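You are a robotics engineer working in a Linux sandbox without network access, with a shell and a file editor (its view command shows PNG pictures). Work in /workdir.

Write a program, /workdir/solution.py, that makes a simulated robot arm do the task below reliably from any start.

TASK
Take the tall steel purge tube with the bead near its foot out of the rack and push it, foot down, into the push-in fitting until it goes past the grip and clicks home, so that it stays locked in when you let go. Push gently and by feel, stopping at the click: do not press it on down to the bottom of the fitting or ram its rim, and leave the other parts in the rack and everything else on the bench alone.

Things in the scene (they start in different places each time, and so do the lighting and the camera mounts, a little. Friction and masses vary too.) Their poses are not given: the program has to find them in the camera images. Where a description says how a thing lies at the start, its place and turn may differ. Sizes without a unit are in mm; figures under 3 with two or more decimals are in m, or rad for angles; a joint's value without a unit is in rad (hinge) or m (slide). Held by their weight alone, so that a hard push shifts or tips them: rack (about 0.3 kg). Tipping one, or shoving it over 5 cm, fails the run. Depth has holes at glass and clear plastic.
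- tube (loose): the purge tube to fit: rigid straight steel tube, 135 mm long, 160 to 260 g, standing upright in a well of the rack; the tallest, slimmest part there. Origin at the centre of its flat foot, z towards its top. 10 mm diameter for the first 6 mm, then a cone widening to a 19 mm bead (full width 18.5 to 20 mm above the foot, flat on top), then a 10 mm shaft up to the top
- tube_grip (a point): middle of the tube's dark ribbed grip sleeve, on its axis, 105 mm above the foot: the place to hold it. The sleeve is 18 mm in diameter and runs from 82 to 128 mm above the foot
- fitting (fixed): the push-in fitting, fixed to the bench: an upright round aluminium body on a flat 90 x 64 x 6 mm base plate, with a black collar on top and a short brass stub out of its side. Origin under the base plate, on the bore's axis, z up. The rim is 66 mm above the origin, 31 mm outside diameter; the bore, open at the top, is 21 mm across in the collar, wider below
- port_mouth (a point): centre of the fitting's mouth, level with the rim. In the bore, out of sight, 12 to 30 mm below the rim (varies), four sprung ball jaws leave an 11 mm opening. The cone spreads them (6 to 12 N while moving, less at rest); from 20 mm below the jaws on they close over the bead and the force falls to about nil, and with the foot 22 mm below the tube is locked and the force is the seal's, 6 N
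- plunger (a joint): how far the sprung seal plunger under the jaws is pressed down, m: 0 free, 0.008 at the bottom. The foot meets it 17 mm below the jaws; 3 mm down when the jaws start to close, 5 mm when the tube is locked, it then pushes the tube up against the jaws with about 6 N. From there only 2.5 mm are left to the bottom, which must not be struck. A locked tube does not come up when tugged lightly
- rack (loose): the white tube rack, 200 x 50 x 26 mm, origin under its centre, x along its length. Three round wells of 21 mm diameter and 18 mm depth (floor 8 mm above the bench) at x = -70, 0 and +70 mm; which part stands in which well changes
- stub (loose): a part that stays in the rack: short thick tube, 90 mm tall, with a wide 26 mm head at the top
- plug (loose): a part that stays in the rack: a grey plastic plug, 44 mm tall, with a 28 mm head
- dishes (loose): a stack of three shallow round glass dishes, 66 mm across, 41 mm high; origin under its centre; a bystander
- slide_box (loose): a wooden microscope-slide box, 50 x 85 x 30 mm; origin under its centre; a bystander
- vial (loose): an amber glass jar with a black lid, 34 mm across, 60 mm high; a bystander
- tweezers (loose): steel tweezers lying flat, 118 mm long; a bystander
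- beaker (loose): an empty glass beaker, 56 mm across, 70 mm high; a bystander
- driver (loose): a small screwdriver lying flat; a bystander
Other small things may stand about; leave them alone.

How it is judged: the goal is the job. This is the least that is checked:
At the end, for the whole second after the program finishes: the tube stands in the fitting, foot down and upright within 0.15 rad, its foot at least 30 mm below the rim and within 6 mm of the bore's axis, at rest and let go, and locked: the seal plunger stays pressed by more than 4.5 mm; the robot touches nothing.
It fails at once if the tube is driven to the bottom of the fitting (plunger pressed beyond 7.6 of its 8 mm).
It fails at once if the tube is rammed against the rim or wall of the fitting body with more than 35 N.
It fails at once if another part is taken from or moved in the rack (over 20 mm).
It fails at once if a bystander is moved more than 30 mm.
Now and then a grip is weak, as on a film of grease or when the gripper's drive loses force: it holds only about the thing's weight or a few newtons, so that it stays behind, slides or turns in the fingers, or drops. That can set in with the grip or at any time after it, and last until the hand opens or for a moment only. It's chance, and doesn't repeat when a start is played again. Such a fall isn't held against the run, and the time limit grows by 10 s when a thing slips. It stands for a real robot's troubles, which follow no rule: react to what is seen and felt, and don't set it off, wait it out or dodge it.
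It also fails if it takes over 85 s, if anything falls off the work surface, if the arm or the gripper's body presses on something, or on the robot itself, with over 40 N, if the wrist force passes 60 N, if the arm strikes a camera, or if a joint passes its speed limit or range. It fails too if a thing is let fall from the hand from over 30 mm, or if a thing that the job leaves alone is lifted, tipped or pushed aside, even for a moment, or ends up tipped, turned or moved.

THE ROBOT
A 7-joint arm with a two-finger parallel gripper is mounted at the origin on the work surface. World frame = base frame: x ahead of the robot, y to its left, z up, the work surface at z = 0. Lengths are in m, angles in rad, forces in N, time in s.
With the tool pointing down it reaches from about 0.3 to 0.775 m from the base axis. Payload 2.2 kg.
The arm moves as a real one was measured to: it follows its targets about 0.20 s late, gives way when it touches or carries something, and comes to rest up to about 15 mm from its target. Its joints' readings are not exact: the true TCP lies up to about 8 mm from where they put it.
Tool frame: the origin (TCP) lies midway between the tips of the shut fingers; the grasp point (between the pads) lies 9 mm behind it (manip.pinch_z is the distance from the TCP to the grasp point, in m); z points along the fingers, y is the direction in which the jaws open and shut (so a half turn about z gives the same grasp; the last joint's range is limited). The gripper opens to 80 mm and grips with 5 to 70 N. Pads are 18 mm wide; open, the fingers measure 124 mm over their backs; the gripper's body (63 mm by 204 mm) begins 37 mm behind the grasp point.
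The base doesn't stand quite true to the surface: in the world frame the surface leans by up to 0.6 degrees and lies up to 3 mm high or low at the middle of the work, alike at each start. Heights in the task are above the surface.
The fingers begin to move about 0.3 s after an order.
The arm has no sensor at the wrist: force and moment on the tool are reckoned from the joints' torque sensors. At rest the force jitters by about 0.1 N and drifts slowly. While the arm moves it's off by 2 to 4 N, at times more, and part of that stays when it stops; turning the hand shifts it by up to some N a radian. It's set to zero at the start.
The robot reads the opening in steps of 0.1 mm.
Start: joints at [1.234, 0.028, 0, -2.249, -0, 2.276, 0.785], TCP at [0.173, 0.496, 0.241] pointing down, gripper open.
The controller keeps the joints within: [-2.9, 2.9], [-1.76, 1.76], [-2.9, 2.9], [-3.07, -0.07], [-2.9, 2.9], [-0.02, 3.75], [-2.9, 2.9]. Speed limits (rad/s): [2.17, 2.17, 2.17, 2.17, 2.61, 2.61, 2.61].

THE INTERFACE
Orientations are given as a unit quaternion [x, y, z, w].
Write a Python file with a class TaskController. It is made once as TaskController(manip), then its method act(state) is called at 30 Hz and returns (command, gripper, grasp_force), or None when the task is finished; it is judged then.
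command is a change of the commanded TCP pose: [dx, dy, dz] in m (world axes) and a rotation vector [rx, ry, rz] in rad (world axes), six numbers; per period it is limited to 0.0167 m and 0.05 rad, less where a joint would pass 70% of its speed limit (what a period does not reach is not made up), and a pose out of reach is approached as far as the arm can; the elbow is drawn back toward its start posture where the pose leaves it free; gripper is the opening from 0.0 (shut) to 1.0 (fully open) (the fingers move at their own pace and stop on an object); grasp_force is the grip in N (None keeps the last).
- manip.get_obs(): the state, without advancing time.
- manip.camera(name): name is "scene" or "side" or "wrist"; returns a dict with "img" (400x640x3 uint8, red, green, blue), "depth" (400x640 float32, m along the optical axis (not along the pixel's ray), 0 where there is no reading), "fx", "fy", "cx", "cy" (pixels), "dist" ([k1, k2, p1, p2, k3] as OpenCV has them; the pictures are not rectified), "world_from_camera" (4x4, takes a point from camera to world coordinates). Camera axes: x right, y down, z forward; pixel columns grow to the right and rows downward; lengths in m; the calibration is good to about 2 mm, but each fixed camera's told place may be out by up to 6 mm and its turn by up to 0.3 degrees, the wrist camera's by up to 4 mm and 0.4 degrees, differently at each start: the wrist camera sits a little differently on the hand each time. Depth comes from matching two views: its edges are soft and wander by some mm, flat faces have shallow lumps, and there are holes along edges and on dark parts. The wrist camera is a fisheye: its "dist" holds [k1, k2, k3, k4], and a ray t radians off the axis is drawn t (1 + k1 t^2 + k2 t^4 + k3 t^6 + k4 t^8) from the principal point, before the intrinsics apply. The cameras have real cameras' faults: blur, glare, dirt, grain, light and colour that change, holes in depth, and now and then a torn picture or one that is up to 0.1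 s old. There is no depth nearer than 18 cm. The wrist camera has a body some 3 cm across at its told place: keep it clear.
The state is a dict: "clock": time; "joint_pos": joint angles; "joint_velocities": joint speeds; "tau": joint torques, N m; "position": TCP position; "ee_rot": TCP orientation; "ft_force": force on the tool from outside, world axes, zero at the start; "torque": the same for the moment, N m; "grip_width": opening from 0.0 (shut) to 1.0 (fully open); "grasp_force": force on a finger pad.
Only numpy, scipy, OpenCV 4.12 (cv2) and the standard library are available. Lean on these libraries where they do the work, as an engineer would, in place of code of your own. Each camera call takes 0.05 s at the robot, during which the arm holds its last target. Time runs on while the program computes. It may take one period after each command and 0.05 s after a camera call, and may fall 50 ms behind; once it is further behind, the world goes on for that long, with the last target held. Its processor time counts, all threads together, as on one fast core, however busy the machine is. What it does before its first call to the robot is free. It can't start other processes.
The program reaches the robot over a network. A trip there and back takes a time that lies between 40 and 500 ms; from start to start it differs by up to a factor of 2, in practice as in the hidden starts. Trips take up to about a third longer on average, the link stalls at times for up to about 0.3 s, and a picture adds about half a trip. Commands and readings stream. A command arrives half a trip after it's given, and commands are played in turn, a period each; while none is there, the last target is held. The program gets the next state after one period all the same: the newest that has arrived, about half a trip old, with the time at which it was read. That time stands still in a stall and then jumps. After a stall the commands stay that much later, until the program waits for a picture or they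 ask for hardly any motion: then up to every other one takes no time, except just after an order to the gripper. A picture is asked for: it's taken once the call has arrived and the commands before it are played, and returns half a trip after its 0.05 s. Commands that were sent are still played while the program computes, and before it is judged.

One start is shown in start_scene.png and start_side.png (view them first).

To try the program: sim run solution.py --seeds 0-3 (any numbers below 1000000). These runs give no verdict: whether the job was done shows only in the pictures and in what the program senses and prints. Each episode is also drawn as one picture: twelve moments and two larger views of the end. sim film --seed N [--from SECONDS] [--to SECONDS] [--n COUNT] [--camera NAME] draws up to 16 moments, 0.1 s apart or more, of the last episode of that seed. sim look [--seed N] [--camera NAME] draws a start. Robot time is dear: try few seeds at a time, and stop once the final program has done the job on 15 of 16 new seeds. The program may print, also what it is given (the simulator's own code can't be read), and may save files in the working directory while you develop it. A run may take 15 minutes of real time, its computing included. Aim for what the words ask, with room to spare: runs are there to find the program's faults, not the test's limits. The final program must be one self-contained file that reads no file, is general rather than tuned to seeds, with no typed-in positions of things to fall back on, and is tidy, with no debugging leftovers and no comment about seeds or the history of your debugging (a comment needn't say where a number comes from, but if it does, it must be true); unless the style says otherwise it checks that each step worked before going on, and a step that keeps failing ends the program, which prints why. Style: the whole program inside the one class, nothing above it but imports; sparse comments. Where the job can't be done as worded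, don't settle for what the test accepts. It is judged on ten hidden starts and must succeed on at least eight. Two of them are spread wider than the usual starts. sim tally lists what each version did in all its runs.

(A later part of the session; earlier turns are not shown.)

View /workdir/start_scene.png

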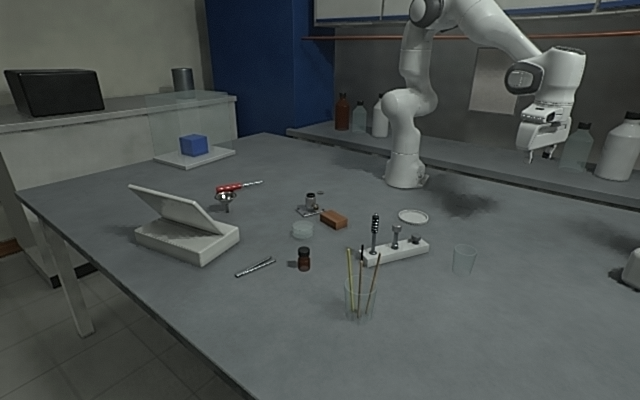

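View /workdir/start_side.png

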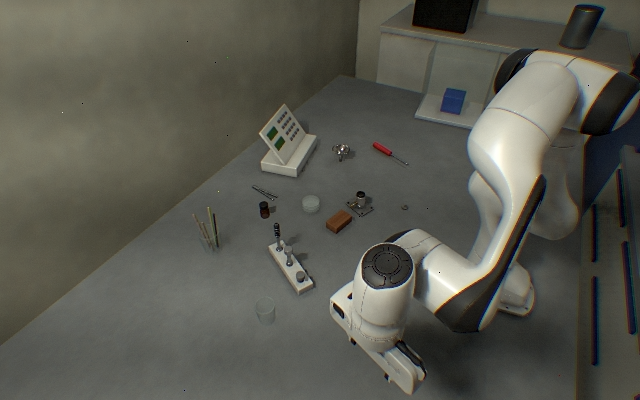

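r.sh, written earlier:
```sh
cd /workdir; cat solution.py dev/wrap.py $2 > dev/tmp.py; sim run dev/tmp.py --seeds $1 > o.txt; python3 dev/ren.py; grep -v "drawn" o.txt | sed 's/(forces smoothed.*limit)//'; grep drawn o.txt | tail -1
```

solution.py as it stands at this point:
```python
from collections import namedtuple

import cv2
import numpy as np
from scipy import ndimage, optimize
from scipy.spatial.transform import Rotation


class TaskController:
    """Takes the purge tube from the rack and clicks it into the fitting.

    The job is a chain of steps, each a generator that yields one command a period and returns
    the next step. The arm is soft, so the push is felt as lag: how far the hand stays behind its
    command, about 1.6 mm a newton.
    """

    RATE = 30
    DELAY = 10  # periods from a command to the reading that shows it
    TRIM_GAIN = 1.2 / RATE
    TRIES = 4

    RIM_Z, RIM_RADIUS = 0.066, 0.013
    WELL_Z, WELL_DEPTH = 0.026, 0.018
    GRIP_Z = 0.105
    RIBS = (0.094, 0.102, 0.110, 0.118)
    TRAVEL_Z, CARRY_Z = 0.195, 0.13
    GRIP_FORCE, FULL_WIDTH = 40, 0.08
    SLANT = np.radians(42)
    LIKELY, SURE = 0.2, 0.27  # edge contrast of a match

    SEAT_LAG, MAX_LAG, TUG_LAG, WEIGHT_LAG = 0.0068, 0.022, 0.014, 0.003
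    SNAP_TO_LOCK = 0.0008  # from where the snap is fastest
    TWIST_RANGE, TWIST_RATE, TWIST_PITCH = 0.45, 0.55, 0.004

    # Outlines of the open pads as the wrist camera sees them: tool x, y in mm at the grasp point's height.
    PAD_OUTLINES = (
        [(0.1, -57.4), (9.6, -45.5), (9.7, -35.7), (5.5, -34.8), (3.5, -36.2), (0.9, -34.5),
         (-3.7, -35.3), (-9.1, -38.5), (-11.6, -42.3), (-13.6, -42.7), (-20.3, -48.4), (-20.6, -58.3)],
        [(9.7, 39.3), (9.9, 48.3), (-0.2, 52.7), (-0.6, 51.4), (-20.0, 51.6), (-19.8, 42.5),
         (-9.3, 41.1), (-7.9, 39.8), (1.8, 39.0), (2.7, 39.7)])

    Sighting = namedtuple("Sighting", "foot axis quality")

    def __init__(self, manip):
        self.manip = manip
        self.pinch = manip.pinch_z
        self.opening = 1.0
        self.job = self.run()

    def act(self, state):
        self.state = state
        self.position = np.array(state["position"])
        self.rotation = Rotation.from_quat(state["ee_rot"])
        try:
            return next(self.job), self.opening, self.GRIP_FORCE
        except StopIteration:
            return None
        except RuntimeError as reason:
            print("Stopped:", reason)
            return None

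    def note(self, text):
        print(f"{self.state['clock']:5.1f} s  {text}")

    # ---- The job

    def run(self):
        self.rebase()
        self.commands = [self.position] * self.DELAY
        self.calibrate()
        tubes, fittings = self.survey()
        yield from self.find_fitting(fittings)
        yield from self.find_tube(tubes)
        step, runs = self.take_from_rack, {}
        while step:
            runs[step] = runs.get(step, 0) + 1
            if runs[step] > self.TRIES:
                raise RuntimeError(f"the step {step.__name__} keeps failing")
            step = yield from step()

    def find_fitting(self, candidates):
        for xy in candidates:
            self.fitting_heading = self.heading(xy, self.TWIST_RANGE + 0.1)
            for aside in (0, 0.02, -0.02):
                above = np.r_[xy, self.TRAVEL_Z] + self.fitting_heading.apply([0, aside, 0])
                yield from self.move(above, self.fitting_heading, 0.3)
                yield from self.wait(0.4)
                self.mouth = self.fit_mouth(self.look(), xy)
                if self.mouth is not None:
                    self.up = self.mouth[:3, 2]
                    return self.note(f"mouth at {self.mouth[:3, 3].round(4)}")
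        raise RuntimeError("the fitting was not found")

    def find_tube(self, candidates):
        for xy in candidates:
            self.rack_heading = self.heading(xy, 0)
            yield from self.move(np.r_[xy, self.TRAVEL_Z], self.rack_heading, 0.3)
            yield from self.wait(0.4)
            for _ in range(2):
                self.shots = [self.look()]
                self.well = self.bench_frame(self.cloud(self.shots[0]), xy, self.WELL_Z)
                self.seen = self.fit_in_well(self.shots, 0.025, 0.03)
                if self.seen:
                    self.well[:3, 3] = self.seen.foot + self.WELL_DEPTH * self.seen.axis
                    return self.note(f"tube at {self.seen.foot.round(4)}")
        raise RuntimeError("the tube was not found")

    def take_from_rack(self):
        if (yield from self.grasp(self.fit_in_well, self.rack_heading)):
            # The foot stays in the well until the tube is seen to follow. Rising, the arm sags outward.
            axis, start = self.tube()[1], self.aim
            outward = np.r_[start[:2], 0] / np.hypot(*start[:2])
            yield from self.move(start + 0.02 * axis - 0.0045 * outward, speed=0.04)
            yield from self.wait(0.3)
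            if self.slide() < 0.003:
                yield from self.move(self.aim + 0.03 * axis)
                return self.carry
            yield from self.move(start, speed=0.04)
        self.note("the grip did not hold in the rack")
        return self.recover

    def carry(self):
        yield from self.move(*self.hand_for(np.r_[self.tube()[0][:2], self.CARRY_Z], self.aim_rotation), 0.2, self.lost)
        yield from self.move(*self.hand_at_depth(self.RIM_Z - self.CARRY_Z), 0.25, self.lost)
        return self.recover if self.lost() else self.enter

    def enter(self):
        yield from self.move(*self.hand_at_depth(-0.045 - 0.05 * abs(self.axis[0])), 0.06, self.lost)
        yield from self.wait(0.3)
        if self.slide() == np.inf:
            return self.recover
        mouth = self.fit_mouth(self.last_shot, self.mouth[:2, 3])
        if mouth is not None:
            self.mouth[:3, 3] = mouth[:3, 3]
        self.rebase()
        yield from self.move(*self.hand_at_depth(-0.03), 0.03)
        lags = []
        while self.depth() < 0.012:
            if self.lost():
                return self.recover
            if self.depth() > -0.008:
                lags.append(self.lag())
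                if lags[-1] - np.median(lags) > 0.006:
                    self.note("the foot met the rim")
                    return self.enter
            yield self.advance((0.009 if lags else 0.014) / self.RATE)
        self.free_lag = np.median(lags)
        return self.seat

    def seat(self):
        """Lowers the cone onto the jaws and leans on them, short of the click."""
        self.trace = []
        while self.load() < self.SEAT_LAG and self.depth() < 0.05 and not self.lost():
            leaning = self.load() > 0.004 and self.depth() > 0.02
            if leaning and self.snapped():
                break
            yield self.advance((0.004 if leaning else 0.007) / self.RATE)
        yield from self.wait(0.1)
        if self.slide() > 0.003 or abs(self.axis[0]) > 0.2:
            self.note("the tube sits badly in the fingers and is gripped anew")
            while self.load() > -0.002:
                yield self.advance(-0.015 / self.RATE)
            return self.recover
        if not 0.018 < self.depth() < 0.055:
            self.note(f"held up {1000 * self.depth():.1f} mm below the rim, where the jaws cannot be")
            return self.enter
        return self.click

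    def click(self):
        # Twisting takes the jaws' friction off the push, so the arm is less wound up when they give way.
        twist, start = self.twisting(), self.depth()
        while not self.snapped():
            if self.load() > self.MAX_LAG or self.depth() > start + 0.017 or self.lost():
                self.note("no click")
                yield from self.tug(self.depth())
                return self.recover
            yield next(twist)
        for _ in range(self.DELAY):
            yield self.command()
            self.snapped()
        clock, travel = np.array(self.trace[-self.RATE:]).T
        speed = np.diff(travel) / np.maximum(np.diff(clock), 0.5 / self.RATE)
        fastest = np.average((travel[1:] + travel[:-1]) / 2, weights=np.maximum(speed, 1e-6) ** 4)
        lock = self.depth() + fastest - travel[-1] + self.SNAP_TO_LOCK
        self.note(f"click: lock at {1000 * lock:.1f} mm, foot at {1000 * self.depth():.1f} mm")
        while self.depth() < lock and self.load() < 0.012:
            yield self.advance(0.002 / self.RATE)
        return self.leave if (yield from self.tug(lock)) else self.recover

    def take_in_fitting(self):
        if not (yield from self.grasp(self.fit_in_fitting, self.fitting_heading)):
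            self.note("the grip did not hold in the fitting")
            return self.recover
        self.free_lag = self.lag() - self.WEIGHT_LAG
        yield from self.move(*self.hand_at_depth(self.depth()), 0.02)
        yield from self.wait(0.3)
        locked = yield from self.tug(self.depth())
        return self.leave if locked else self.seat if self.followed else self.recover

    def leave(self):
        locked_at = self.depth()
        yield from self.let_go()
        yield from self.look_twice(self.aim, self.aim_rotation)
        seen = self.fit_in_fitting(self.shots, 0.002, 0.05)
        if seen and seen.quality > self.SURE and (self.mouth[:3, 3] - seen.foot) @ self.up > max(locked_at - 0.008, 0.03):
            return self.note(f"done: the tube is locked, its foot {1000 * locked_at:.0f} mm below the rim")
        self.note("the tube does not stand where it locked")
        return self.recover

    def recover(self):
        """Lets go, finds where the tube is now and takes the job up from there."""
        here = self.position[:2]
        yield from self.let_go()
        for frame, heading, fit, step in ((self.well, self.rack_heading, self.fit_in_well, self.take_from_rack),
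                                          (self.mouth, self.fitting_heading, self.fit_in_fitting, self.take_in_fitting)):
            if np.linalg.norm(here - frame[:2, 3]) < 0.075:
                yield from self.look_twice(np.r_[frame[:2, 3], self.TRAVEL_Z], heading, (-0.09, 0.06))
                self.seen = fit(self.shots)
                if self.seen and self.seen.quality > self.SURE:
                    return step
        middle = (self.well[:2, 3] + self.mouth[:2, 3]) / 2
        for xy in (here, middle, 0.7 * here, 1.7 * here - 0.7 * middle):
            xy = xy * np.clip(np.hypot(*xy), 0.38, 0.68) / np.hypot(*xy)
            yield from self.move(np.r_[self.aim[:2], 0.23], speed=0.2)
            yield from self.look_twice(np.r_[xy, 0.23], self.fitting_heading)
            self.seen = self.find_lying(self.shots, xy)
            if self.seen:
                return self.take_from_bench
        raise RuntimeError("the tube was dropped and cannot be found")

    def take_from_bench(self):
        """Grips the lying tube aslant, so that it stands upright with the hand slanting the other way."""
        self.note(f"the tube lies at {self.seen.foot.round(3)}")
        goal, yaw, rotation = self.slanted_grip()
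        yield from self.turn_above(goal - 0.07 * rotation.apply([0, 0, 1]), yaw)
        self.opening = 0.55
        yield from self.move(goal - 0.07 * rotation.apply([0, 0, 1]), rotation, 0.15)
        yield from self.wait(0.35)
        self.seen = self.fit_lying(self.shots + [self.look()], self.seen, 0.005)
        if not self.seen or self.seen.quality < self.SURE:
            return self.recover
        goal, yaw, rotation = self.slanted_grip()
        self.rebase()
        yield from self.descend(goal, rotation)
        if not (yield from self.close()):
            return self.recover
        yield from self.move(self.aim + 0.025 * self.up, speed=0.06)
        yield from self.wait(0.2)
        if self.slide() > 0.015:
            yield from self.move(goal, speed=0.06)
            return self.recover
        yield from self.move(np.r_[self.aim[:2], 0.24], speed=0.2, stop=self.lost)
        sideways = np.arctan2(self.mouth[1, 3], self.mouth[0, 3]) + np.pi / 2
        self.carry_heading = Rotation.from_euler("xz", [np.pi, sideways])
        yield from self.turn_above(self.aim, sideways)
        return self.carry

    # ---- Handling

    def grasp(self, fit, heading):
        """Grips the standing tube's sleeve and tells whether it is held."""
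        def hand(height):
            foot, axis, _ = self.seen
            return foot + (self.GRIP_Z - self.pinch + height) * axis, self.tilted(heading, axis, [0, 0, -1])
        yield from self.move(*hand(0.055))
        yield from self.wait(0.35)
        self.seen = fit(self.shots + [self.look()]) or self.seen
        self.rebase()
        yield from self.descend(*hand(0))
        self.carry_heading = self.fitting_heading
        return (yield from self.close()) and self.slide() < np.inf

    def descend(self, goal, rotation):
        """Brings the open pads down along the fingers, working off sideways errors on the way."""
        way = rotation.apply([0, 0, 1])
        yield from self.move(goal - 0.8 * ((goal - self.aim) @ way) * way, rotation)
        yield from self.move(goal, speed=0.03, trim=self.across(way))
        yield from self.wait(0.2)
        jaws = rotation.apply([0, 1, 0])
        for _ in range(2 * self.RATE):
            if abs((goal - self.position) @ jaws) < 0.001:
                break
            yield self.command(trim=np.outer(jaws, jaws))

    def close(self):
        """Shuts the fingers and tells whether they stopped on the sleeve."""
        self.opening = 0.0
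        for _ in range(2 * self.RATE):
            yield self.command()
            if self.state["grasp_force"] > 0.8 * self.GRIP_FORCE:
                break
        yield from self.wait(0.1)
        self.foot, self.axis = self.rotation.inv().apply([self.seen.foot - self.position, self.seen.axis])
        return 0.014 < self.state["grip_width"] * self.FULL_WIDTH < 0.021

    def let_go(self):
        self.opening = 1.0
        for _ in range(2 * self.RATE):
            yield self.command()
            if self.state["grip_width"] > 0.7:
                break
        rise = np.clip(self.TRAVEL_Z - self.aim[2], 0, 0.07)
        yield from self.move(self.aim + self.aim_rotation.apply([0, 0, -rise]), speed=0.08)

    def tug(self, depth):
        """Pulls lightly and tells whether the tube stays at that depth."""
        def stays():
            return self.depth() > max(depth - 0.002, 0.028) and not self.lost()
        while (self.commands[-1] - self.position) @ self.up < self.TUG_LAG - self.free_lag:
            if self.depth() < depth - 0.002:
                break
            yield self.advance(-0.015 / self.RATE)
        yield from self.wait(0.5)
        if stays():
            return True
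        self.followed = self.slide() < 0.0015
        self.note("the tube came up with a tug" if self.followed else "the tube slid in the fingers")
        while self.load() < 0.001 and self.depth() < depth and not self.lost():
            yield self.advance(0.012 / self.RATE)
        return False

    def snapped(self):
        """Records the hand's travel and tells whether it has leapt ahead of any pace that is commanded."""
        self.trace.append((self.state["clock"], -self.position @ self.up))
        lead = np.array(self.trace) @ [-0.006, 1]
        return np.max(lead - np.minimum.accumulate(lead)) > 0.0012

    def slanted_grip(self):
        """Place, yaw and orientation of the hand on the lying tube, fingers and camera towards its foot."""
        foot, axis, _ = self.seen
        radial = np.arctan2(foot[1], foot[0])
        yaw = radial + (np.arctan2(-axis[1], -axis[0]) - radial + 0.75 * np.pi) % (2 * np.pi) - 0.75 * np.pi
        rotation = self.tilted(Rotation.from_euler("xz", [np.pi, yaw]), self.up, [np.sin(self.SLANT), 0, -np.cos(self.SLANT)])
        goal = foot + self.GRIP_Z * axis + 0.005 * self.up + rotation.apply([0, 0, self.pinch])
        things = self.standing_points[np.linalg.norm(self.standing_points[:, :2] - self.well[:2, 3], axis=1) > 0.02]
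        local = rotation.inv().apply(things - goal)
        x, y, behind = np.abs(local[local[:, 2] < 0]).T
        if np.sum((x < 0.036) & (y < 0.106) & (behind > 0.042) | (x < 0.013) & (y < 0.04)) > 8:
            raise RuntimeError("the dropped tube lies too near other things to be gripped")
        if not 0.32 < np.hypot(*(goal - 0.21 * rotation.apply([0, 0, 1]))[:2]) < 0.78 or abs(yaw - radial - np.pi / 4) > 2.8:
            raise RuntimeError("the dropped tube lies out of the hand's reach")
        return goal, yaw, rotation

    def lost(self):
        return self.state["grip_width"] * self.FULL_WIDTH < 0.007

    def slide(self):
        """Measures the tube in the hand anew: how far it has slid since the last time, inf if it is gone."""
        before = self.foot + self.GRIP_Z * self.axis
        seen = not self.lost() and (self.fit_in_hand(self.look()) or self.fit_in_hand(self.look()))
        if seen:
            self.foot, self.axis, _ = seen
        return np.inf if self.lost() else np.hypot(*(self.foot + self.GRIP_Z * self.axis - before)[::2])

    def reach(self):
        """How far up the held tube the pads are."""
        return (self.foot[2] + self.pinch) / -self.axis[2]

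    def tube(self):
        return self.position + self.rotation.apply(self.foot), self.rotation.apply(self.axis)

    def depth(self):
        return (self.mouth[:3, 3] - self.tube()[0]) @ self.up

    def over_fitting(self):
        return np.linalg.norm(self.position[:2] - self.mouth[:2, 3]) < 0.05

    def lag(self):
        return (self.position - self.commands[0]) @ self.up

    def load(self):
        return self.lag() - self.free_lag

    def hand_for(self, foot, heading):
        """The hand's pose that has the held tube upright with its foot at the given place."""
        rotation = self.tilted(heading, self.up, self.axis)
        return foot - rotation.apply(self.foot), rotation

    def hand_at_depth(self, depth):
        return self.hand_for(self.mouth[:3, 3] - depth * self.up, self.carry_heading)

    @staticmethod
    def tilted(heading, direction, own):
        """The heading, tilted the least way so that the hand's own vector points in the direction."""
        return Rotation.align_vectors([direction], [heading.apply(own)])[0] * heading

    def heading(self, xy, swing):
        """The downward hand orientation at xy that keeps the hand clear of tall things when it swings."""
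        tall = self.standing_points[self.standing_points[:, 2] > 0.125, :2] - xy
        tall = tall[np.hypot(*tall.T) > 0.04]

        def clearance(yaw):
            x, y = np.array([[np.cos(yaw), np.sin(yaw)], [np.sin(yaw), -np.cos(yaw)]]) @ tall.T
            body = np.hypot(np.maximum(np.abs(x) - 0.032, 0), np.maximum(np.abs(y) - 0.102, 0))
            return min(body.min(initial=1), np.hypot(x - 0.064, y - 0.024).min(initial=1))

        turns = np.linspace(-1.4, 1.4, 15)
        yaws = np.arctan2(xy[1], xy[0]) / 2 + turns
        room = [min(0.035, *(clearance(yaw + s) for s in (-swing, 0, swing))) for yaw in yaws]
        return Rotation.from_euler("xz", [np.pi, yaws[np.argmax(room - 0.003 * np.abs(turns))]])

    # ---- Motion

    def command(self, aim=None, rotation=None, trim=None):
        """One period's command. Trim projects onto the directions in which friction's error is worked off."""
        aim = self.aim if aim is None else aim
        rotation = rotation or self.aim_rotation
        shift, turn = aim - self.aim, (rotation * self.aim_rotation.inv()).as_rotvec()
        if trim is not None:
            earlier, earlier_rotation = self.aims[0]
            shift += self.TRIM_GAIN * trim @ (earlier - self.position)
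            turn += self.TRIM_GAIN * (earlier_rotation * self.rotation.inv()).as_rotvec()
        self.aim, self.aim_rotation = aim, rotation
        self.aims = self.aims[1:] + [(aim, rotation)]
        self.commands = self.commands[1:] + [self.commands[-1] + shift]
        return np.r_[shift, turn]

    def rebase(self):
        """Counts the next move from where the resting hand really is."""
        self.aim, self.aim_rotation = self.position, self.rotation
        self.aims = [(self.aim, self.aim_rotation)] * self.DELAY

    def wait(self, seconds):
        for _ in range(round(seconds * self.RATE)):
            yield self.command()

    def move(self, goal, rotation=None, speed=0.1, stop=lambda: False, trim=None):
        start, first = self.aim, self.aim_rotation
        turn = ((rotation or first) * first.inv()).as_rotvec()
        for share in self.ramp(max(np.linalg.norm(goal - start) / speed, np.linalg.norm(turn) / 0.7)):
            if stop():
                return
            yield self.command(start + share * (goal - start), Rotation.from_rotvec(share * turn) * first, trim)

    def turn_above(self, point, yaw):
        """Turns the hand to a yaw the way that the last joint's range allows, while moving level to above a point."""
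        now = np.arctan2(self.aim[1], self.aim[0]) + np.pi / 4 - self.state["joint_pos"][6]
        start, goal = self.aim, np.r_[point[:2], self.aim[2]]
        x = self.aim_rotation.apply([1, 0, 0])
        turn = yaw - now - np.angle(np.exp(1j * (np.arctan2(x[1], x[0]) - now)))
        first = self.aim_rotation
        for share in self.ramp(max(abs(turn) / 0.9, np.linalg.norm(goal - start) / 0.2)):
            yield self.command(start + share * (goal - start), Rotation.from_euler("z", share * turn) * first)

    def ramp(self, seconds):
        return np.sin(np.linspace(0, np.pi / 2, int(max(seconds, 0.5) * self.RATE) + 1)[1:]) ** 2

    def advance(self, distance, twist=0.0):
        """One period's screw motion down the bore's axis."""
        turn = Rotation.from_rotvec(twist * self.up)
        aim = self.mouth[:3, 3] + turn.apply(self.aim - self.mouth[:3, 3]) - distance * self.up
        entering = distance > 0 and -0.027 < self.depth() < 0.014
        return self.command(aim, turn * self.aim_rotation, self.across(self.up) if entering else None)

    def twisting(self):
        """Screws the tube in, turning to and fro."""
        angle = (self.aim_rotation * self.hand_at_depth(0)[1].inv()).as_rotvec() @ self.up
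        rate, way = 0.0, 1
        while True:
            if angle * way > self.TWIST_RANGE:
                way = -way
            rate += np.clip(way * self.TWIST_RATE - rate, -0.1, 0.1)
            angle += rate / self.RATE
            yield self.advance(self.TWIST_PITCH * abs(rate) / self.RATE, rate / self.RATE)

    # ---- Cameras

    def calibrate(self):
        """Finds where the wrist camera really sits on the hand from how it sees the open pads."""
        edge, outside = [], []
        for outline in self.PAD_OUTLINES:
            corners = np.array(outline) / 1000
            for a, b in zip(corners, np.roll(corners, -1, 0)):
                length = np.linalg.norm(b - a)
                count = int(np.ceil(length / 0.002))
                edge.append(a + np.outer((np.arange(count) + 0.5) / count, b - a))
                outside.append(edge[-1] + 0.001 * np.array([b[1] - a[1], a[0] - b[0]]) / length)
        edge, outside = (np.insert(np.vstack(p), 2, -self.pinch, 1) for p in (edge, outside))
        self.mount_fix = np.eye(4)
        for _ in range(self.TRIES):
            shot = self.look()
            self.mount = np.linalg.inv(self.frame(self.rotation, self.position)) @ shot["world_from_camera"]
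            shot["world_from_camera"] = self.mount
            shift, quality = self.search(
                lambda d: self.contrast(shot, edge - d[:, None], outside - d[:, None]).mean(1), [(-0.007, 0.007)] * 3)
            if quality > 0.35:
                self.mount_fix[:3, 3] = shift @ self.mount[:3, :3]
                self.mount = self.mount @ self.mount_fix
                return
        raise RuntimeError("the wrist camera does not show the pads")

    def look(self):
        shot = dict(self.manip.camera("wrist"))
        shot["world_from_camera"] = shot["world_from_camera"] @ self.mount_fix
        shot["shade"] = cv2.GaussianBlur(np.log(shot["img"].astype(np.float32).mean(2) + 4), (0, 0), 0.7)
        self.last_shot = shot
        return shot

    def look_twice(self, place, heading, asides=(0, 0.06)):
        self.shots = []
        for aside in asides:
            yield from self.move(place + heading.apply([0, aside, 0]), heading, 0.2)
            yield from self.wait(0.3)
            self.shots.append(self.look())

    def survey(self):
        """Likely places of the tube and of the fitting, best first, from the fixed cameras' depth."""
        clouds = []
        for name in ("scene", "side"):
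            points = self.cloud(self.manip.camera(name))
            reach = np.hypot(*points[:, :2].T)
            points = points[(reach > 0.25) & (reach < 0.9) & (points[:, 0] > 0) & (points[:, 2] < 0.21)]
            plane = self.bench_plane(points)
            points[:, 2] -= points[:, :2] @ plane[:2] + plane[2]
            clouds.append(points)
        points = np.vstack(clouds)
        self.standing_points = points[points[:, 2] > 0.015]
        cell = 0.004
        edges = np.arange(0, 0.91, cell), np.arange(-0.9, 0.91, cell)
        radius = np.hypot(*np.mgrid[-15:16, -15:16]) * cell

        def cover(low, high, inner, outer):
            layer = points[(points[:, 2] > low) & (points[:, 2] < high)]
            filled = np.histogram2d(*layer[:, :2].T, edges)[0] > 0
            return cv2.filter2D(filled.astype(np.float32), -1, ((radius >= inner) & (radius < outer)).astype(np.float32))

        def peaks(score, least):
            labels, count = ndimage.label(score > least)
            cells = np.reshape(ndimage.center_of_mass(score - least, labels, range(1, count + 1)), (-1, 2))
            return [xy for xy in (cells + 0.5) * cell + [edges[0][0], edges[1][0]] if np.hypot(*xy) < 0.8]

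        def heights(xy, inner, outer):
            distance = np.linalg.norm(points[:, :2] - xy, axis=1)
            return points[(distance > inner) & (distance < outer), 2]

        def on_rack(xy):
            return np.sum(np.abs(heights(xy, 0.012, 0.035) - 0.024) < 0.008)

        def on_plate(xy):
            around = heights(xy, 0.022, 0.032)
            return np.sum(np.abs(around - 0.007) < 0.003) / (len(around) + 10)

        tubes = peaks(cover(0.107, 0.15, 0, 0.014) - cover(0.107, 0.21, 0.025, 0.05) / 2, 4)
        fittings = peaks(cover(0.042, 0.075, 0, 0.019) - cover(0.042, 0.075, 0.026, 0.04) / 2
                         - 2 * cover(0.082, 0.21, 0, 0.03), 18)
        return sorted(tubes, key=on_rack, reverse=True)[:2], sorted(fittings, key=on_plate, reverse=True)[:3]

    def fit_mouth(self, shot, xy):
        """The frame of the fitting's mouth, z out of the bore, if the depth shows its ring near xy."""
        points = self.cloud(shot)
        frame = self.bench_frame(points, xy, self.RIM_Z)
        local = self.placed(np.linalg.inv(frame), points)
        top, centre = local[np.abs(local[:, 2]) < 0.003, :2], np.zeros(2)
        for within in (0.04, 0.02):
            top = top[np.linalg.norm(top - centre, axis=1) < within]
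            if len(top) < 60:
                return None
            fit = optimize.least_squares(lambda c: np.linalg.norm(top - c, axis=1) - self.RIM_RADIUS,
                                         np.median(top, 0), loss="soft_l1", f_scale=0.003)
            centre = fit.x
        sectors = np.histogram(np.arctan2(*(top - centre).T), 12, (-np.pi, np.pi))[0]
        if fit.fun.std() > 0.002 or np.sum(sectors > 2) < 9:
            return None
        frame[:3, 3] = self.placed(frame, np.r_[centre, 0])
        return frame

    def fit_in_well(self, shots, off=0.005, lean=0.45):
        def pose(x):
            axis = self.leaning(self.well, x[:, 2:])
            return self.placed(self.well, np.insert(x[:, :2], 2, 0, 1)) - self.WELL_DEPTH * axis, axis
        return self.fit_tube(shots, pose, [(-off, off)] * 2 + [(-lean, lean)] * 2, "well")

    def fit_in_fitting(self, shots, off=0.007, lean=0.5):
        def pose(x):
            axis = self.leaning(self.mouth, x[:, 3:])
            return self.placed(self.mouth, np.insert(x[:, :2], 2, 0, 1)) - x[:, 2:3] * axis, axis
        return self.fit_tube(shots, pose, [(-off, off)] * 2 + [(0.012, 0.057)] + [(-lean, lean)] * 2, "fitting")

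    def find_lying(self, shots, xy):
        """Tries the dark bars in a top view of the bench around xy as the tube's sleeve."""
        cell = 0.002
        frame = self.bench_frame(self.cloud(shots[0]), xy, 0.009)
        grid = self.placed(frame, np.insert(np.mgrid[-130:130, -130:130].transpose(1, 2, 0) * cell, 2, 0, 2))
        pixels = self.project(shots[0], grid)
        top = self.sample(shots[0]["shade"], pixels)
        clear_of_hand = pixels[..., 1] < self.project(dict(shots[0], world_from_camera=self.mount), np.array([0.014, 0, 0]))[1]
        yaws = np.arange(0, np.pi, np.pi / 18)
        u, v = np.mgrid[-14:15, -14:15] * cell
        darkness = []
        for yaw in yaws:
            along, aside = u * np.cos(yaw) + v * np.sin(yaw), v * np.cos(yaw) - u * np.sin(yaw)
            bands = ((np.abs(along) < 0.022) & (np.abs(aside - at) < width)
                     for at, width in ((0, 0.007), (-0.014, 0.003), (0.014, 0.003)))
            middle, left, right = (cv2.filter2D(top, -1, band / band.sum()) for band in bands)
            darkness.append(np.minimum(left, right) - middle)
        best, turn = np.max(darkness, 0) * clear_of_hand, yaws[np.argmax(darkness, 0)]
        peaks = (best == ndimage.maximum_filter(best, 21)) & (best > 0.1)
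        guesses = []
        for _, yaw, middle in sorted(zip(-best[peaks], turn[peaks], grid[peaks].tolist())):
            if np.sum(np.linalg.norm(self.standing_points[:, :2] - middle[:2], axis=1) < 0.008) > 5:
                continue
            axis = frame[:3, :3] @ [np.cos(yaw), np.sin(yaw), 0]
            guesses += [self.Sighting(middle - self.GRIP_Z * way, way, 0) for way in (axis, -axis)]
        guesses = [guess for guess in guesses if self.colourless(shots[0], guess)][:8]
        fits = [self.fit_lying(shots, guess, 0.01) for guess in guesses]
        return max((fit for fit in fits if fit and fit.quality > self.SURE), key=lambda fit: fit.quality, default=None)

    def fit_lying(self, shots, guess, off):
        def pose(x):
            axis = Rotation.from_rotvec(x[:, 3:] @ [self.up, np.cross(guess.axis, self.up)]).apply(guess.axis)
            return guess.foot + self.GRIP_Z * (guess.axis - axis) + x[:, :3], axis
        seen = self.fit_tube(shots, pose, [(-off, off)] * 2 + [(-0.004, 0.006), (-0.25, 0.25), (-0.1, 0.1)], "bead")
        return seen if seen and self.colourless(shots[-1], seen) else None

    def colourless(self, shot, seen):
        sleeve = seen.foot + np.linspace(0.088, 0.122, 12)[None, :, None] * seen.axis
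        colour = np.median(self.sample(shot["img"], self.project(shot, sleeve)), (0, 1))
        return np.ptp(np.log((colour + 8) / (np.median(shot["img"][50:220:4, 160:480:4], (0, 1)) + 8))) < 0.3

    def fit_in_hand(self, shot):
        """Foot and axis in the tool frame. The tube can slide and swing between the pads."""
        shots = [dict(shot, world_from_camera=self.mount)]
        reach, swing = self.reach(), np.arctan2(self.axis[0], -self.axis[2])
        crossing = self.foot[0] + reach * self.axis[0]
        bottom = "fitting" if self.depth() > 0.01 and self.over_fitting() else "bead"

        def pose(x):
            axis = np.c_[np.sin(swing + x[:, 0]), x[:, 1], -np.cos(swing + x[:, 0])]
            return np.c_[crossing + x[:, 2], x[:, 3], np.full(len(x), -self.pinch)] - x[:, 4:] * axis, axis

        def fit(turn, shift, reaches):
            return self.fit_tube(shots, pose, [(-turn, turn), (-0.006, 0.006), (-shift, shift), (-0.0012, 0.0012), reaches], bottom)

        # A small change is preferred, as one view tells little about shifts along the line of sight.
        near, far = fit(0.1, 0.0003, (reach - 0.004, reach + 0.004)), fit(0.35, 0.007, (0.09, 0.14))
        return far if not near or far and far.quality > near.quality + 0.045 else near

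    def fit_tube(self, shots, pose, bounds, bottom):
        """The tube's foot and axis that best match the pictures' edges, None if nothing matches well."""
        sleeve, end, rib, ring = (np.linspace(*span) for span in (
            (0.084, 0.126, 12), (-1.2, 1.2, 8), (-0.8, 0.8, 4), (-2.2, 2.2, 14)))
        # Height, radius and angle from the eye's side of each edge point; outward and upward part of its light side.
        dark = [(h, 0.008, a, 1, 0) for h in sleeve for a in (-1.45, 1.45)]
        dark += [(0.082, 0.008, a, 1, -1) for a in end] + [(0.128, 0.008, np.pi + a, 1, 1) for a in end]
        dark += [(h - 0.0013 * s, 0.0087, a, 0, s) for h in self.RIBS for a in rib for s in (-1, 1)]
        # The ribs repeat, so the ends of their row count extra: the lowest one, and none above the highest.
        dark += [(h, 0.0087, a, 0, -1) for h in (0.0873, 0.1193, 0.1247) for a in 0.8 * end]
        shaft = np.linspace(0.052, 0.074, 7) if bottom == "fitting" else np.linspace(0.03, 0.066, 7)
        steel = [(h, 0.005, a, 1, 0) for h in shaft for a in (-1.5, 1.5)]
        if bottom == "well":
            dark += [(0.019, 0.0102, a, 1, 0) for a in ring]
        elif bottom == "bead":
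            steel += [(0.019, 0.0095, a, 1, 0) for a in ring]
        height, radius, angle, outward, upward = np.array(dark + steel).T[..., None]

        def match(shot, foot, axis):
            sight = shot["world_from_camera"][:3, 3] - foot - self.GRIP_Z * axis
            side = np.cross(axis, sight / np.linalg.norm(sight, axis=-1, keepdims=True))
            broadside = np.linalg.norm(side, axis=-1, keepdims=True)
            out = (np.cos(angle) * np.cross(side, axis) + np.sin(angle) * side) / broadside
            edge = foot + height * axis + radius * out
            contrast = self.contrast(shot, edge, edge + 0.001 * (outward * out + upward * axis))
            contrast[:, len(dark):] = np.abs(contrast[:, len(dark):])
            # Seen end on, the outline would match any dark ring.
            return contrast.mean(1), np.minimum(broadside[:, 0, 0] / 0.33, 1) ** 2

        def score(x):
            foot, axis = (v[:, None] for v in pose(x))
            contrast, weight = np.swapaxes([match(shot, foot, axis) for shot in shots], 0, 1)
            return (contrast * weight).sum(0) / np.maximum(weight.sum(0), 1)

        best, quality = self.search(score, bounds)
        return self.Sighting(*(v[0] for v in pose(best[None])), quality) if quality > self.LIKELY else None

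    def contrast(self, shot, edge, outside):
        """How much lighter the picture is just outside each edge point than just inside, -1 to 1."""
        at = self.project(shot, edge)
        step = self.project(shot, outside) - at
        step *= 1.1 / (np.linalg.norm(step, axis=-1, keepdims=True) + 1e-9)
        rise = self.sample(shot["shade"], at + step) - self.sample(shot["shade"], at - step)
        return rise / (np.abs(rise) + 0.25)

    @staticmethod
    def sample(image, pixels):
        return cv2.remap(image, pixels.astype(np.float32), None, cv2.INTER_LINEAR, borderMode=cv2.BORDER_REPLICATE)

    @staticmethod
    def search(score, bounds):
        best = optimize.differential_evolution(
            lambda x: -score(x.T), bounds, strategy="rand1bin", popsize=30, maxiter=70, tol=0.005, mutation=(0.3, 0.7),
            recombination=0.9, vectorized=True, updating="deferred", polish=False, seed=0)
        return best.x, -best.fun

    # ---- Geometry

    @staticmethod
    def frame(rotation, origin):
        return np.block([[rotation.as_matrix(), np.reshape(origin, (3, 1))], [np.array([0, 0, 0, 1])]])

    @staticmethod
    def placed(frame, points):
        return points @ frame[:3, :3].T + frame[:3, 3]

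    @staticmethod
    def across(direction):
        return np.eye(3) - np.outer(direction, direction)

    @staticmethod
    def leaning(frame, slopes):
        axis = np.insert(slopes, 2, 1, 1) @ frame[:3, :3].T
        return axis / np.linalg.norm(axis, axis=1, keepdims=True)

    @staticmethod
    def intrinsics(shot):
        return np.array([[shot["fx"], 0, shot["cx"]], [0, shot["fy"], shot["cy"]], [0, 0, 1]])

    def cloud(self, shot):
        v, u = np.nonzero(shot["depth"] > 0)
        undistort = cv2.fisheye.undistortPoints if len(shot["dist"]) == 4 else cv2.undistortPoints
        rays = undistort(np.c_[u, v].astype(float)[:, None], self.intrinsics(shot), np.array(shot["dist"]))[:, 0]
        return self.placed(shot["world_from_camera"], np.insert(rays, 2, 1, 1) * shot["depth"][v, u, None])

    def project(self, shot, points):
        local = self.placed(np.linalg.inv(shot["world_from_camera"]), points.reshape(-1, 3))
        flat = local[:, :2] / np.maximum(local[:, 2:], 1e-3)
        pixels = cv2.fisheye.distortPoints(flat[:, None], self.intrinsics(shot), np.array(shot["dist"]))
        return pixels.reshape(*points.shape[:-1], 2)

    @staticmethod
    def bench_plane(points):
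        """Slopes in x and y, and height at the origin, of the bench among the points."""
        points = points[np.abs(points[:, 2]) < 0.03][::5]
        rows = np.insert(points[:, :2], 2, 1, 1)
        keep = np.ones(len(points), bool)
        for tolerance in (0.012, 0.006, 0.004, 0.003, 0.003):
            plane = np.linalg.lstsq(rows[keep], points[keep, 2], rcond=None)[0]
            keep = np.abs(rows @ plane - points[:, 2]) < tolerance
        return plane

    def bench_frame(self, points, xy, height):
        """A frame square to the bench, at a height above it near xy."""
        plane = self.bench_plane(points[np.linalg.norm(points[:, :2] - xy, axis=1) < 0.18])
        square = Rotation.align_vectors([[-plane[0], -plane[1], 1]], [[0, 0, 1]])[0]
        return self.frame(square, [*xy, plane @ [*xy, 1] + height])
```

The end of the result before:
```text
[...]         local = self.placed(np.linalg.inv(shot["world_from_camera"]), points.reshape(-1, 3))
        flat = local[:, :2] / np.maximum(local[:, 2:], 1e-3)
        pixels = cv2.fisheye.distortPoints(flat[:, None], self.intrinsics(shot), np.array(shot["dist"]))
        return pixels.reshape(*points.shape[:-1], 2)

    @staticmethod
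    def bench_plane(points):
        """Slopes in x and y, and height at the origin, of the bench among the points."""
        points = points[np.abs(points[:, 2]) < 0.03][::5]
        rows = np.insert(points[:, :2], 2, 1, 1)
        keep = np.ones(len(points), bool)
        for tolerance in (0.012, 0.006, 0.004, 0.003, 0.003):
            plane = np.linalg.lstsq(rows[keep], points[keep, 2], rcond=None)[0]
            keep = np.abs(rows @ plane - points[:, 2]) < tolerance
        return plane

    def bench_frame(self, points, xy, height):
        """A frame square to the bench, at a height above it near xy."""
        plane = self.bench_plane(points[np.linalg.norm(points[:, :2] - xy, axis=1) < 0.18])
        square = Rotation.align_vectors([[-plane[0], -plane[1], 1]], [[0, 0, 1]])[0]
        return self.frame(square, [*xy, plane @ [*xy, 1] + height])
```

```bash
cd /workdir; python3 - <<'E'
s=open('solution.py').read()
def rep(a,b,n=1):
    global s
    assert s.count(a)==n,(s.count(a),a); s=s.replace(a,b)
rep('''        self.opening = 1.0
        self.job''','''        self.opening = 1.0
        self.mouth = self.well = None  # frames with z out of the bore and out of the tube's well
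        self.shots, self.seen = [], None  # the latest pictures of the free tube, and its pose in them
        self.foot = self.axis = None  # the held tube, in the tool frame
        self.free_lag = None  # the lag when sinking freely
        self.job''')
rep('''        tubes, fittings = self.survey()
''','''        for _ in range(self.TRIES):
            tubes, fittings = self.survey()
            if tubes and fittings:
                break
''')
rep('''                    return self.note(f"mouth at {self.mouth[:3, 3].round(4)}")''','''                    self.note(f"the fitting's mouth is at {self.mouth[:3, 3].round(3)}")
                    return''')
rep('''                    return self.note(f"tube at {self.seen.foot.round(4)}")''','''                    self.note(f"the tube stands at {self.seen.foot.round(3)}")
                    return''')
rep('''        if seen and seen.quality > self.SURE and (self.mouth[:3, 3] - seen.foot) @ self.up > max(locked_at - 0.008, 0.03):
            return self.note(f"done: the tube is locked, its foot {1000 * locked_at:.0f} mm below the rim")
''','''        depth = (self.mouth[:3, 3] - seen.foot) @ self.up if seen and seen.quality > self.SURE else 0
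        if depth > max(locked_at - 0.008, 0.03):
            self.note(f"done: the tube holds against a tug and stands {1000 * depth:.0f} mm deep")
            return None
''')
rep("            if self.slide() < 0.003:\n","            if self.slide() < 0.003 and self.firm():\n")
rep("if self.slide() > 0.003 or abs(self.axis[0]) > 0.2:","if self.slide() > 0.003 or not self.firm() or abs(self.axis[0]) > 0.2:")
rep('''            if self.state["grasp_force"] > 0.8 * self.GRIP_FORCE:
''','''            if self.firm():
''')
rep('''        return 0.014 < self.state["grip_width"]''','''        return self.firm() and 0.014 < self.state["grip_width"]''')
rep("    def lost(self):",'''    def firm(self):
        return self.state["grasp_force"] > 0.7 * self.GRIP_FORCE

    def lost(self):''')
rep('''        clear_of_hand = pixels[..., 1] < self.project(dict(shots[0], world_from_camera=self.mount), np.array([0.014, 0, 0]))[1]
''','''        fingertips = self.project(dict(shots[0], world_from_camera=self.mount), np.array([0.014, 0, 0]))
        clear_of_hand = pixels[..., 1] < fingertips[1]
''')
rep('''            return self.fit_tube(shots, pose, [(-turn, turn), (-0.006, 0.006), (-shift, shift), (-0.0012, 0.0012), reaches], bottom)
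''','''            bounds = [(-turn, turn), (-0.006, 0.006), (-shift, shift), (-0.0012, 0.0012), reaches]
            return self.fit_tube(shots, pose, bounds, bottom)
''')
rep('''            return cv2.filter2D(filled.astype(np.float32), -1, ((radius >= inner) & (radius < outer)).astype(np.float32))
''','''            ring = (radius >= inner) & (radius < outer)
            return cv2.filter2D(filled.astype(np.float32), -1, ring.astype(np.float32))
''')
rep('''        now = np.arctan2(self.aim[1], self.aim[0]) + np.pi / 4 - self.state["joint_pos"][6]
        start, goal = self.aim, np.r_[point[:2], self.aim[2]]
        x = self.aim_rotation.apply([1, 0, 0])
        turn = yaw - now - np.angle(np.exp(1j * (np.arctan2(x[1], x[0]) - now)))
        first = self.aim_rotation
''','''        start, first, goal = self.aim, self.aim_rotation, np.r_[point[:2], self.aim[2]]
        rough = np.arctan2(start[1], start[0]) + np.pi / 4 - self.state["joint_pos"][6]
        turn = yaw - np.unwrap([rough, first.as_euler("xyz")[2]])[1]
''')
open('solution.py','w').write(s)
E
sed -n '/def descend/,/def calibrate/p' solution.py
mk(){ cat > dev/$1.py <<E
def hook(s):
    if not hasattr(s,'t0') and ($2): s.t0=s.state['clock']
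    if hasattr(s,'t0') and s.state['clock']<s.t0+$3: return (.235,5)
TaskController.hook=hook
E
}
mk hrack "s.tag=='take_from_rack' and s.state['grasp_force']>30 and s.aim[2]>s.position[2]+.001" .6
sed -i "s/print(' slide %.1f foot.*end=''); return r/print(' slide %.1f'%(r*1e3),end=''); return r/" dev/wrap.py
bash dev/r.sh 14,19 dev/hrack.py; bash dev/r.sh 15 dev/hseat.py; bash dev/r.sh 18 dev/hclick.py; bash dev/r.sh 20-22 dev/drop.py
```

```text
    def descend(self, goal, rotation):
        """Brings the open pads down along the fingers, working off sideways errors on the way."""
        way = rotation.apply([0, 0, 1])
        yield from self.move(goal - 0.8 * ((goal - self.aim) @ way) * way, rotation)
        yield from self.move(goal, speed=0.03, trim=self.across(way))
        yield from self.wait(0.2)
        jaws = rotation.apply([0, 1, 0])
        for _ in range(2 * self.RATE):
            if abs((goal - self.position) @ jaws) < 0.001:
                break
            yield self.command(trim=np.outer(jaws, jaws))

    def close(self):
        """Shuts the fingers and tells whether they stopped on the sleeve."""
        self.opening = 0.0
        for _ in range(2 * self.RATE):
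            yield self.command()
            if self.firm():
                break
        yield from self.wait(0.1)
        self.foot, self.axis = self.rotation.inv().apply([self.seen.foot - self.position, self.seen.axis])
        return self.firm() and 0.014 < self.state["grip_width"] * self.FULL_WIDTH < 0.021

    def let_go(self):
        self.opening = 1.0
        for _ in range(2 * self.RATE):
            yield self.command()
            if self.state["grip_width"] > 0.7:
                break
        rise = np.clip(self.TRAVEL_Z - self.aim[2], 0, 0.07)
        yield from self.move(self.aim + self.aim_rotation.apply([0, 0, -rise]), speed=0.08)

    def tug(self, depth):
        """Pulls lightly and tells whether the tube stays at that depth."""
        def stays():
            return self.depth() > max(depth - 0.002, 0.028) and not self.lost()
        while (self.commands[-1] - self.position) @ self.up < self.TUG_LAG - self.free_lag:
            if self.depth() < depth - 0.002:
                break
            yield self.advance(-0.015 / self.RATE)
        yield from self.wait(0.5)
        if stays():
            return True
        self.followed = self.slide() < 0.0015
        self.note("the tube came up with a tug" if self.followed else "the tube slid in the fingers")
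        while self.load() < 0.001 and self.depth() < depth and not self.lost():
            yield self.advance(0.012 / self.RATE)
        return False

    def snapped(self):
        """Records the hand's travel and tells whether it has leapt ahead of any pace that is commanded."""
        self.trace.append((self.state["clock"], -self.position @ self.up))
        lead = np.array(self.trace) @ [-0.006, 1]
        return np.max(lead - np.minimum.accumulate(lead)) > 0.0012

    def slanted_grip(self):
        """Place, yaw and orientation of the hand on the lying tube, fingers and camera towards its foot."""
        foot, axis, _ = self.seen
        radial = np.arctan2(foot[1], foot[0])
        yaw = radial + (np.arctan2(-axis[1], -axis[0]) - radial + 0.75 * np.pi) % (2 * np.pi) - 0.75 * np.pi
        rotation = self.tilted(Rotation.from_euler("xz", [np.pi, yaw]), self.up, [np.sin(self.SLANT), 0, -np.cos(self.SLANT)])
        goal = foot + self.GRIP_Z * axis + 0.005 * self.up + rotation.apply([0, 0, self.pinch])
        things = self.standing_points[np.linalg.norm(self.standing_points[:, :2] - self.well[:2, 3], axis=1) > 0.02]
        local = rotation.inv().apply(things - goal)
        x, y, behind = np.abs(local[local[:, 2] < 0]).T
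        if np.sum((x < 0.036) & (y < 0.106) & (behind > 0.042) | (x < 0.013) & (y < 0.04)) > 8:
            raise RuntimeError("the dropped tube lies too near other things to be gripped")
        if not 0.32 < np.hypot(*(goal - 0.21 * rotation.apply([0, 0, 1]))[:2]) < 0.78 or abs(yaw - radial - np.pi / 4) > 2.8:
            raise RuntimeError("the dropped tube lies out of the hand's reach")
        return goal, yaw, rotation

    def firm(self):
        return self.state["grasp_force"] > 0.7 * self.GRIP_FORCE

    def lost(self):
        return self.state["grip_width"] * self.FULL_WIDTH < 0.007

    def slide(self):
        """Measures the tube in the hand anew: how far it has slid since the last time, inf if it is gone."""
        before = self.foot + self.GRIP_Z * self.axis
        seen = not self.lost() and (self.fit_in_hand(self.look()) or self.fit_in_hand(self.look()))
        if seen:
            self.foot, self.axis, _ = seen
        return np.inf if self.lost() else np.hypot(*(self.foot + self.GRIP_Z * self.axis - before)[::2])

    def reach(self):
        """How far up the held tube the pads are."""
        return (self.foot[2] + self.pinch) / -self.axis[2]

    def tube(self):
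        return self.position + self.rotation.apply(self.foot), self.rotation.apply(self.axis)

    def depth(self):
        return (self.mouth[:3, 3] - self.tube()[0]) @ self.up

    def over_fitting(self):
        return np.linalg.norm(self.position[:2] - self.mouth[:2, 3]) < 0.05

    def lag(self):
        return (self.position - self.commands[0]) @ self.up

    def load(self):
        return self.lag() - self.free_lag

    def hand_for(self, foot, heading):
        """The hand's pose that has the held tube upright with its foot at the given place."""
        rotation = self.tilted(heading, self.up, self.axis)
        return foot - rotation.apply(self.foot), rotation

    def hand_at_depth(self, depth):
        return self.hand_for(self.mouth[:3, 3] - depth * self.up, self.carry_heading)

    @staticmethod
    def tilted(heading, direction, own):
        """The heading, tilted the least way so that the hand's own vector points in the direction."""
        return Rotation.align_vectors([direction], [heading.apply(own)])[0] * heading

    def heading(self, xy, swing):
        """The downward hand orientation at xy that keeps the hand clear of tall things when it swings."""
        tall = self.standing_points[self.standing_points[:, 2] > 0.125, :2] - xy
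        tall = tall[np.hypot(*tall.T) > 0.04]

        def clearance(yaw):
            x, y = np.array([[np.cos(yaw), np.sin(yaw)], [np.sin(yaw), -np.cos(yaw)]]) @ tall.T
            body = np.hypot(np.maximum(np.abs(x) - 0.032, 0), np.maximum(np.abs(y) - 0.102, 0))
            return min(body.min(initial=1), np.hypot(x - 0.064, y - 0.024).min(initial=1))

        turns = np.linspace(-1.4, 1.4, 15)
        yaws = np.arctan2(xy[1], xy[0]) / 2 + turns
        room = [min(0.035, *(clearance(yaw + s) for s in (-swing, 0, swing))) for yaw in yaws]
        return Rotation.from_euler("xz", [np.pi, yaws[np.argmax(room - 0.003 * np.abs(turns))]])

    # ---- Motion

    def command(self, aim=None, rotation=None, trim=None):
        """One period's command. Trim projects onto the directions in which friction's error is worked off."""
        aim = self.aim if aim is None else aim
        rotation = rotation or self.aim_rotation
        shift, turn = aim - self.aim, (rotation * self.aim_rotation.inv()).as_rotvec()
        if trim is not None:
            earlier, earlier_rotation = self.aims[0]
            shift += self.TRIM_GAIN * trim @ (earlier - self.position)
            turn += self.TRIM_GAIN * (earlier_rotation * self.rotation.inv()).as_rotvec()
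        self.aim, self.aim_rotation = aim, rotation
        self.aims = self.aims[1:] + [(aim, rotation)]
        self.commands = self.commands[1:] + [self.commands[-1] + shift]
        return np.r_[shift, turn]

    def rebase(self):
        """Counts the next move from where the resting hand really is."""
        self.aim, self.aim_rotation = self.position, self.rotation
        self.aims = [(self.aim, self.aim_rotation)] * self.DELAY

    def wait(self, seconds):
        for _ in range(round(seconds * self.RATE)):
            yield self.command()

    def move(self, goal, rotation=None, speed=0.1, stop=lambda: False, trim=None):
        start, first = self.aim, self.aim_rotation
        turn = ((rotation or first) * first.inv()).as_rotvec()
        for share in self.ramp(max(np.linalg.norm(goal - start) / speed, np.linalg.norm(turn) / 0.7)):
            if stop():
                return
            yield self.command(start + share * (goal - start), Rotation.from_rotvec(share * turn) * first, trim)

    def turn_above(self, point, yaw):
        """Turns the hand to a yaw the way that the last joint's range allows, while moving level to above a point."""
        start, first, goal = self.aim, self.aim_rotation, np.r_[point[:2], self.aim[2]]
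        rough = np.arctan2(start[1], start[0]) + np.pi / 4 - self.state["joint_pos"][6]
        turn = yaw - np.unwrap([rough, first.as_euler("xyz")[2]])[1]
        for share in self.ramp(max(abs(turn) / 0.9, np.linalg.norm(goal - start) / 0.2)):
            yield self.command(start + share * (goal - start), Rotation.from_euler("z", share * turn) * first)

    def ramp(self, seconds):
        return np.sin(np.linspace(0, np.pi / 2, int(max(seconds, 0.5) * self.RATE) + 1)[1:]) ** 2

    def advance(self, distance, twist=0.0):
        """One period's screw motion down the bore's axis."""
        turn = Rotation.from_rotvec(twist * self.up)
        aim = self.mouth[:3, 3] + turn.apply(self.aim - self.mouth[:3, 3]) - distance * self.up
        entering = distance > 0 and -0.027 < self.depth() < 0.014
        return self.command(aim, turn * self.aim_rotation, self.across(self.up) if entering else None)

    def twisting(self):
        """Screws the tube in, turning to and fro."""
        angle = (self.aim_rotation * self.hand_at_depth(0)[1].inv()).as_rotvec() @ self.up
        rate, way = 0.0, 1
        while True:
            if angle * way > self.TWIST_RANGE:
                way = -way
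            rate += np.clip(way * self.TWIST_RATE - rate, -0.1, 0.1)
            angle += rate / self.RATE
            yield self.advance(self.TWIST_PITCH * abs(rate) / self.RATE, rate / self.RATE)

    # ---- Cameras

    def calibrate(self):
seed 14: stopped at 0.87 s: the program stopped with an error, or used up its computing time (0.87 s)
  peaks : {'wrist_N': 0.04, 'joint_speed': 0.0}
  printed:
    Traceback (most recent call last):
      File "/workdir/dev/tmp.py", line 772, in act
        s.L.append(dict(st=st,tag=tag,aim=s.aim,aimr=s.aim_rotation.as_quat(),cmd=s.commands[-1],depth=s.depth() if ins else 0,lag=s.lag() if ins else 0,free=getattr(s,'free_lag',0),op=s.opening,
                                                                                                       ~~~~~~~^^
      File "/workdir/dev/tmp.py", line 377, in depth
        return (self.mouth[:3, 3] - self.tube()[0]) @ self.up
                ~~~~~~~~~~^^^^^^^
    TypeError: 'NoneType' object is not subscriptable
       [0.0 find_fitting]
seed 19: stopped at 0.62 s: the program stopped with an error, or used up its computing time (0.62 s)
  peaks : {'wrist_N': 0.04, 'joint_speed': 0.0}
  printed:
    Traceback (most recent call last):
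      File "/workdir/dev/tmp.py", line 772, in act
        s.L.append(dict(st=st,tag=tag,aim=s.aim,aimr=s.aim_rotation.as_quat(),cmd=s.commands[-1],depth=s.depth() if ins else 0,lag=s.lag() if ins else 0,free=getattr(s,'free_lag',0),op=s.opening,
                                                                                                       ~~~~~~~^^
      File "/workdir/dev/tmp.py", line 377, in depth
        return (self.mouth[:3, 3] - self.tube()[0]) @ self.up
                ~~~~~~~~~~^^^^^^^
    TypeError: 'NoneType' object is not subscriptable
       [0.0 find_fitting]
2 run
seed 15: stopped at 0.82 s: the program stopped with an error, or used up its computing time (0.82 s)
  peaks : {'wrist_N': 0.04, 'joint_speed': 0.0}
  printed:
    Traceback (most recent call last):
      File "/workdir/dev/tmp.py", line 772, in act
        s.L.append(dict(st=st,tag=tag,aim=s.aim,aimr=s.aim_rotation.as_quat(),cmd=s.commands[-1],depth=s.depth() if ins else 0,lag=s.lag() if ins else 0,free=getattr(s,'free_lag',0),op=s.opening,
                                                                                                       ~~~~~~~^^
      File "/workdir/dev/tmp.py", line 377, in depth
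        return (self.mouth[:3, 3] - self.tube()[0]) @ self.up
                ~~~~~~~~~~^^^^^^^
    TypeError: 'NoneType' object is not subscriptable
       [0.0 find_fitting]
1 run
seed 18: stopped at 0.79 s: the program stopped with an error, or used up its computing time (0.79 s)
  peaks : {'wrist_N': 0.04, 'joint_speed': 0.0}
  printed:
    Traceback (most recent call last):
      File "/workdir/dev/tmp.py", line 772, in act
        s.L.append(dict(st=st,tag=tag,aim=s.aim,aimr=s.aim_rotation.as_quat(),cmd=s.commands[-1],depth=s.depth() if ins else 0,lag=s.lag() if ins else 0,free=getattr(s,'free_lag',0),op=s.opening,
                                                                                                       ~~~~~~~^^
      File "/workdir/dev/tmp.py", line 377, in depth
        return (self.mouth[:3, 3] - self.tube()[0]) @ self.up
                ~~~~~~~~~~^^^^^^^
    TypeError: 'NoneType' object is not subscriptable
       [0.0 find_fitting]
1 run
seed 20: stopped at 0.77 s: the program stopped with an error, or used up its computing time (0.77 s)
  peaks : {'wrist_N': 0.04, 'joint_speed': 0.0}
  printed:
    Traceback (most recent call last):
      File "/workdir/dev/tmp.py", line 772, in act
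        s.L.append(dict(st=st,tag=tag,aim=s.aim,aimr=s.aim_rotation.as_quat(),cmd=s.commands[-1],depth=s.depth() if ins else 0,lag=s.lag() if ins else 0,free=getattr(s,'free_lag',0),op=s.opening,
                                                                                                       ~~~~~~~^^
      File "/workdir/dev/tmp.py", line 377, in depth
        return (self.mouth[:3, 3] - self.tube()[0]) @ self.up
                ~~~~~~~~~~^^^^^^^
    TypeError: 'NoneType' object is not subscriptable
       [0.0 find_fitting]
seed 21: stopped at 0.87 s: the program stopped with an error, or used up its computing time (0.87 s)
  peaks : {'wrist_N': 0.04, 'joint_speed': 0.0}
  printed:
    Traceback (most recent call last):
      File "/workdir/dev/tmp.py", line 772, in act
        s.L.append(dict(st=st,tag=tag,aim=s.aim,aimr=s.aim_rotation.as_quat(),cmd=s.commands[-1],depth=s.depth() if ins else 0,lag=s.lag() if ins else 0,free=getattr(s,'free_lag',0),op=s.opening,
                                                                                                       ~~~~~~~^^
      File "/workdir/dev/tmp.py", line 377, in depth
        return (self.mouth[:3, 3] - self.tube()[0]) @ self.up
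                ~~~~~~~~~~^^^^^^^
    TypeError: 'NoneType' object is not subscriptable
       [0.0 find_fitting]
seed 22: stopped at 0.73 s: the program stopped with an error, or used up its computing time (0.73 s)
  peaks : {'wrist_N': 0.04, 'joint_speed': 0.0}
  printed:
    Traceback (most recent call last):
      File "/workdir/dev/tmp.py", line 772, in act
        s.L.append(dict(st=st,tag=tag,aim=s.aim,aimr=s.aim_rotation.as_quat(),cmd=s.commands[-1],depth=s.depth() if ins else 0,lag=s.lag() if ins else 0,free=getattr(s,'free_lag',0),op=s.opening,
                                                                                                       ~~~~~~~^^
      File "/workdir/dev/tmp.py", line 377, in depth
        return (self.mouth[:3, 3] - self.tube()[0]) @ self.up
                ~~~~~~~~~~^^^^^^^
    TypeError: 'NoneType' object is not subscriptable
       [0.0 find_fitting]
3 run
```

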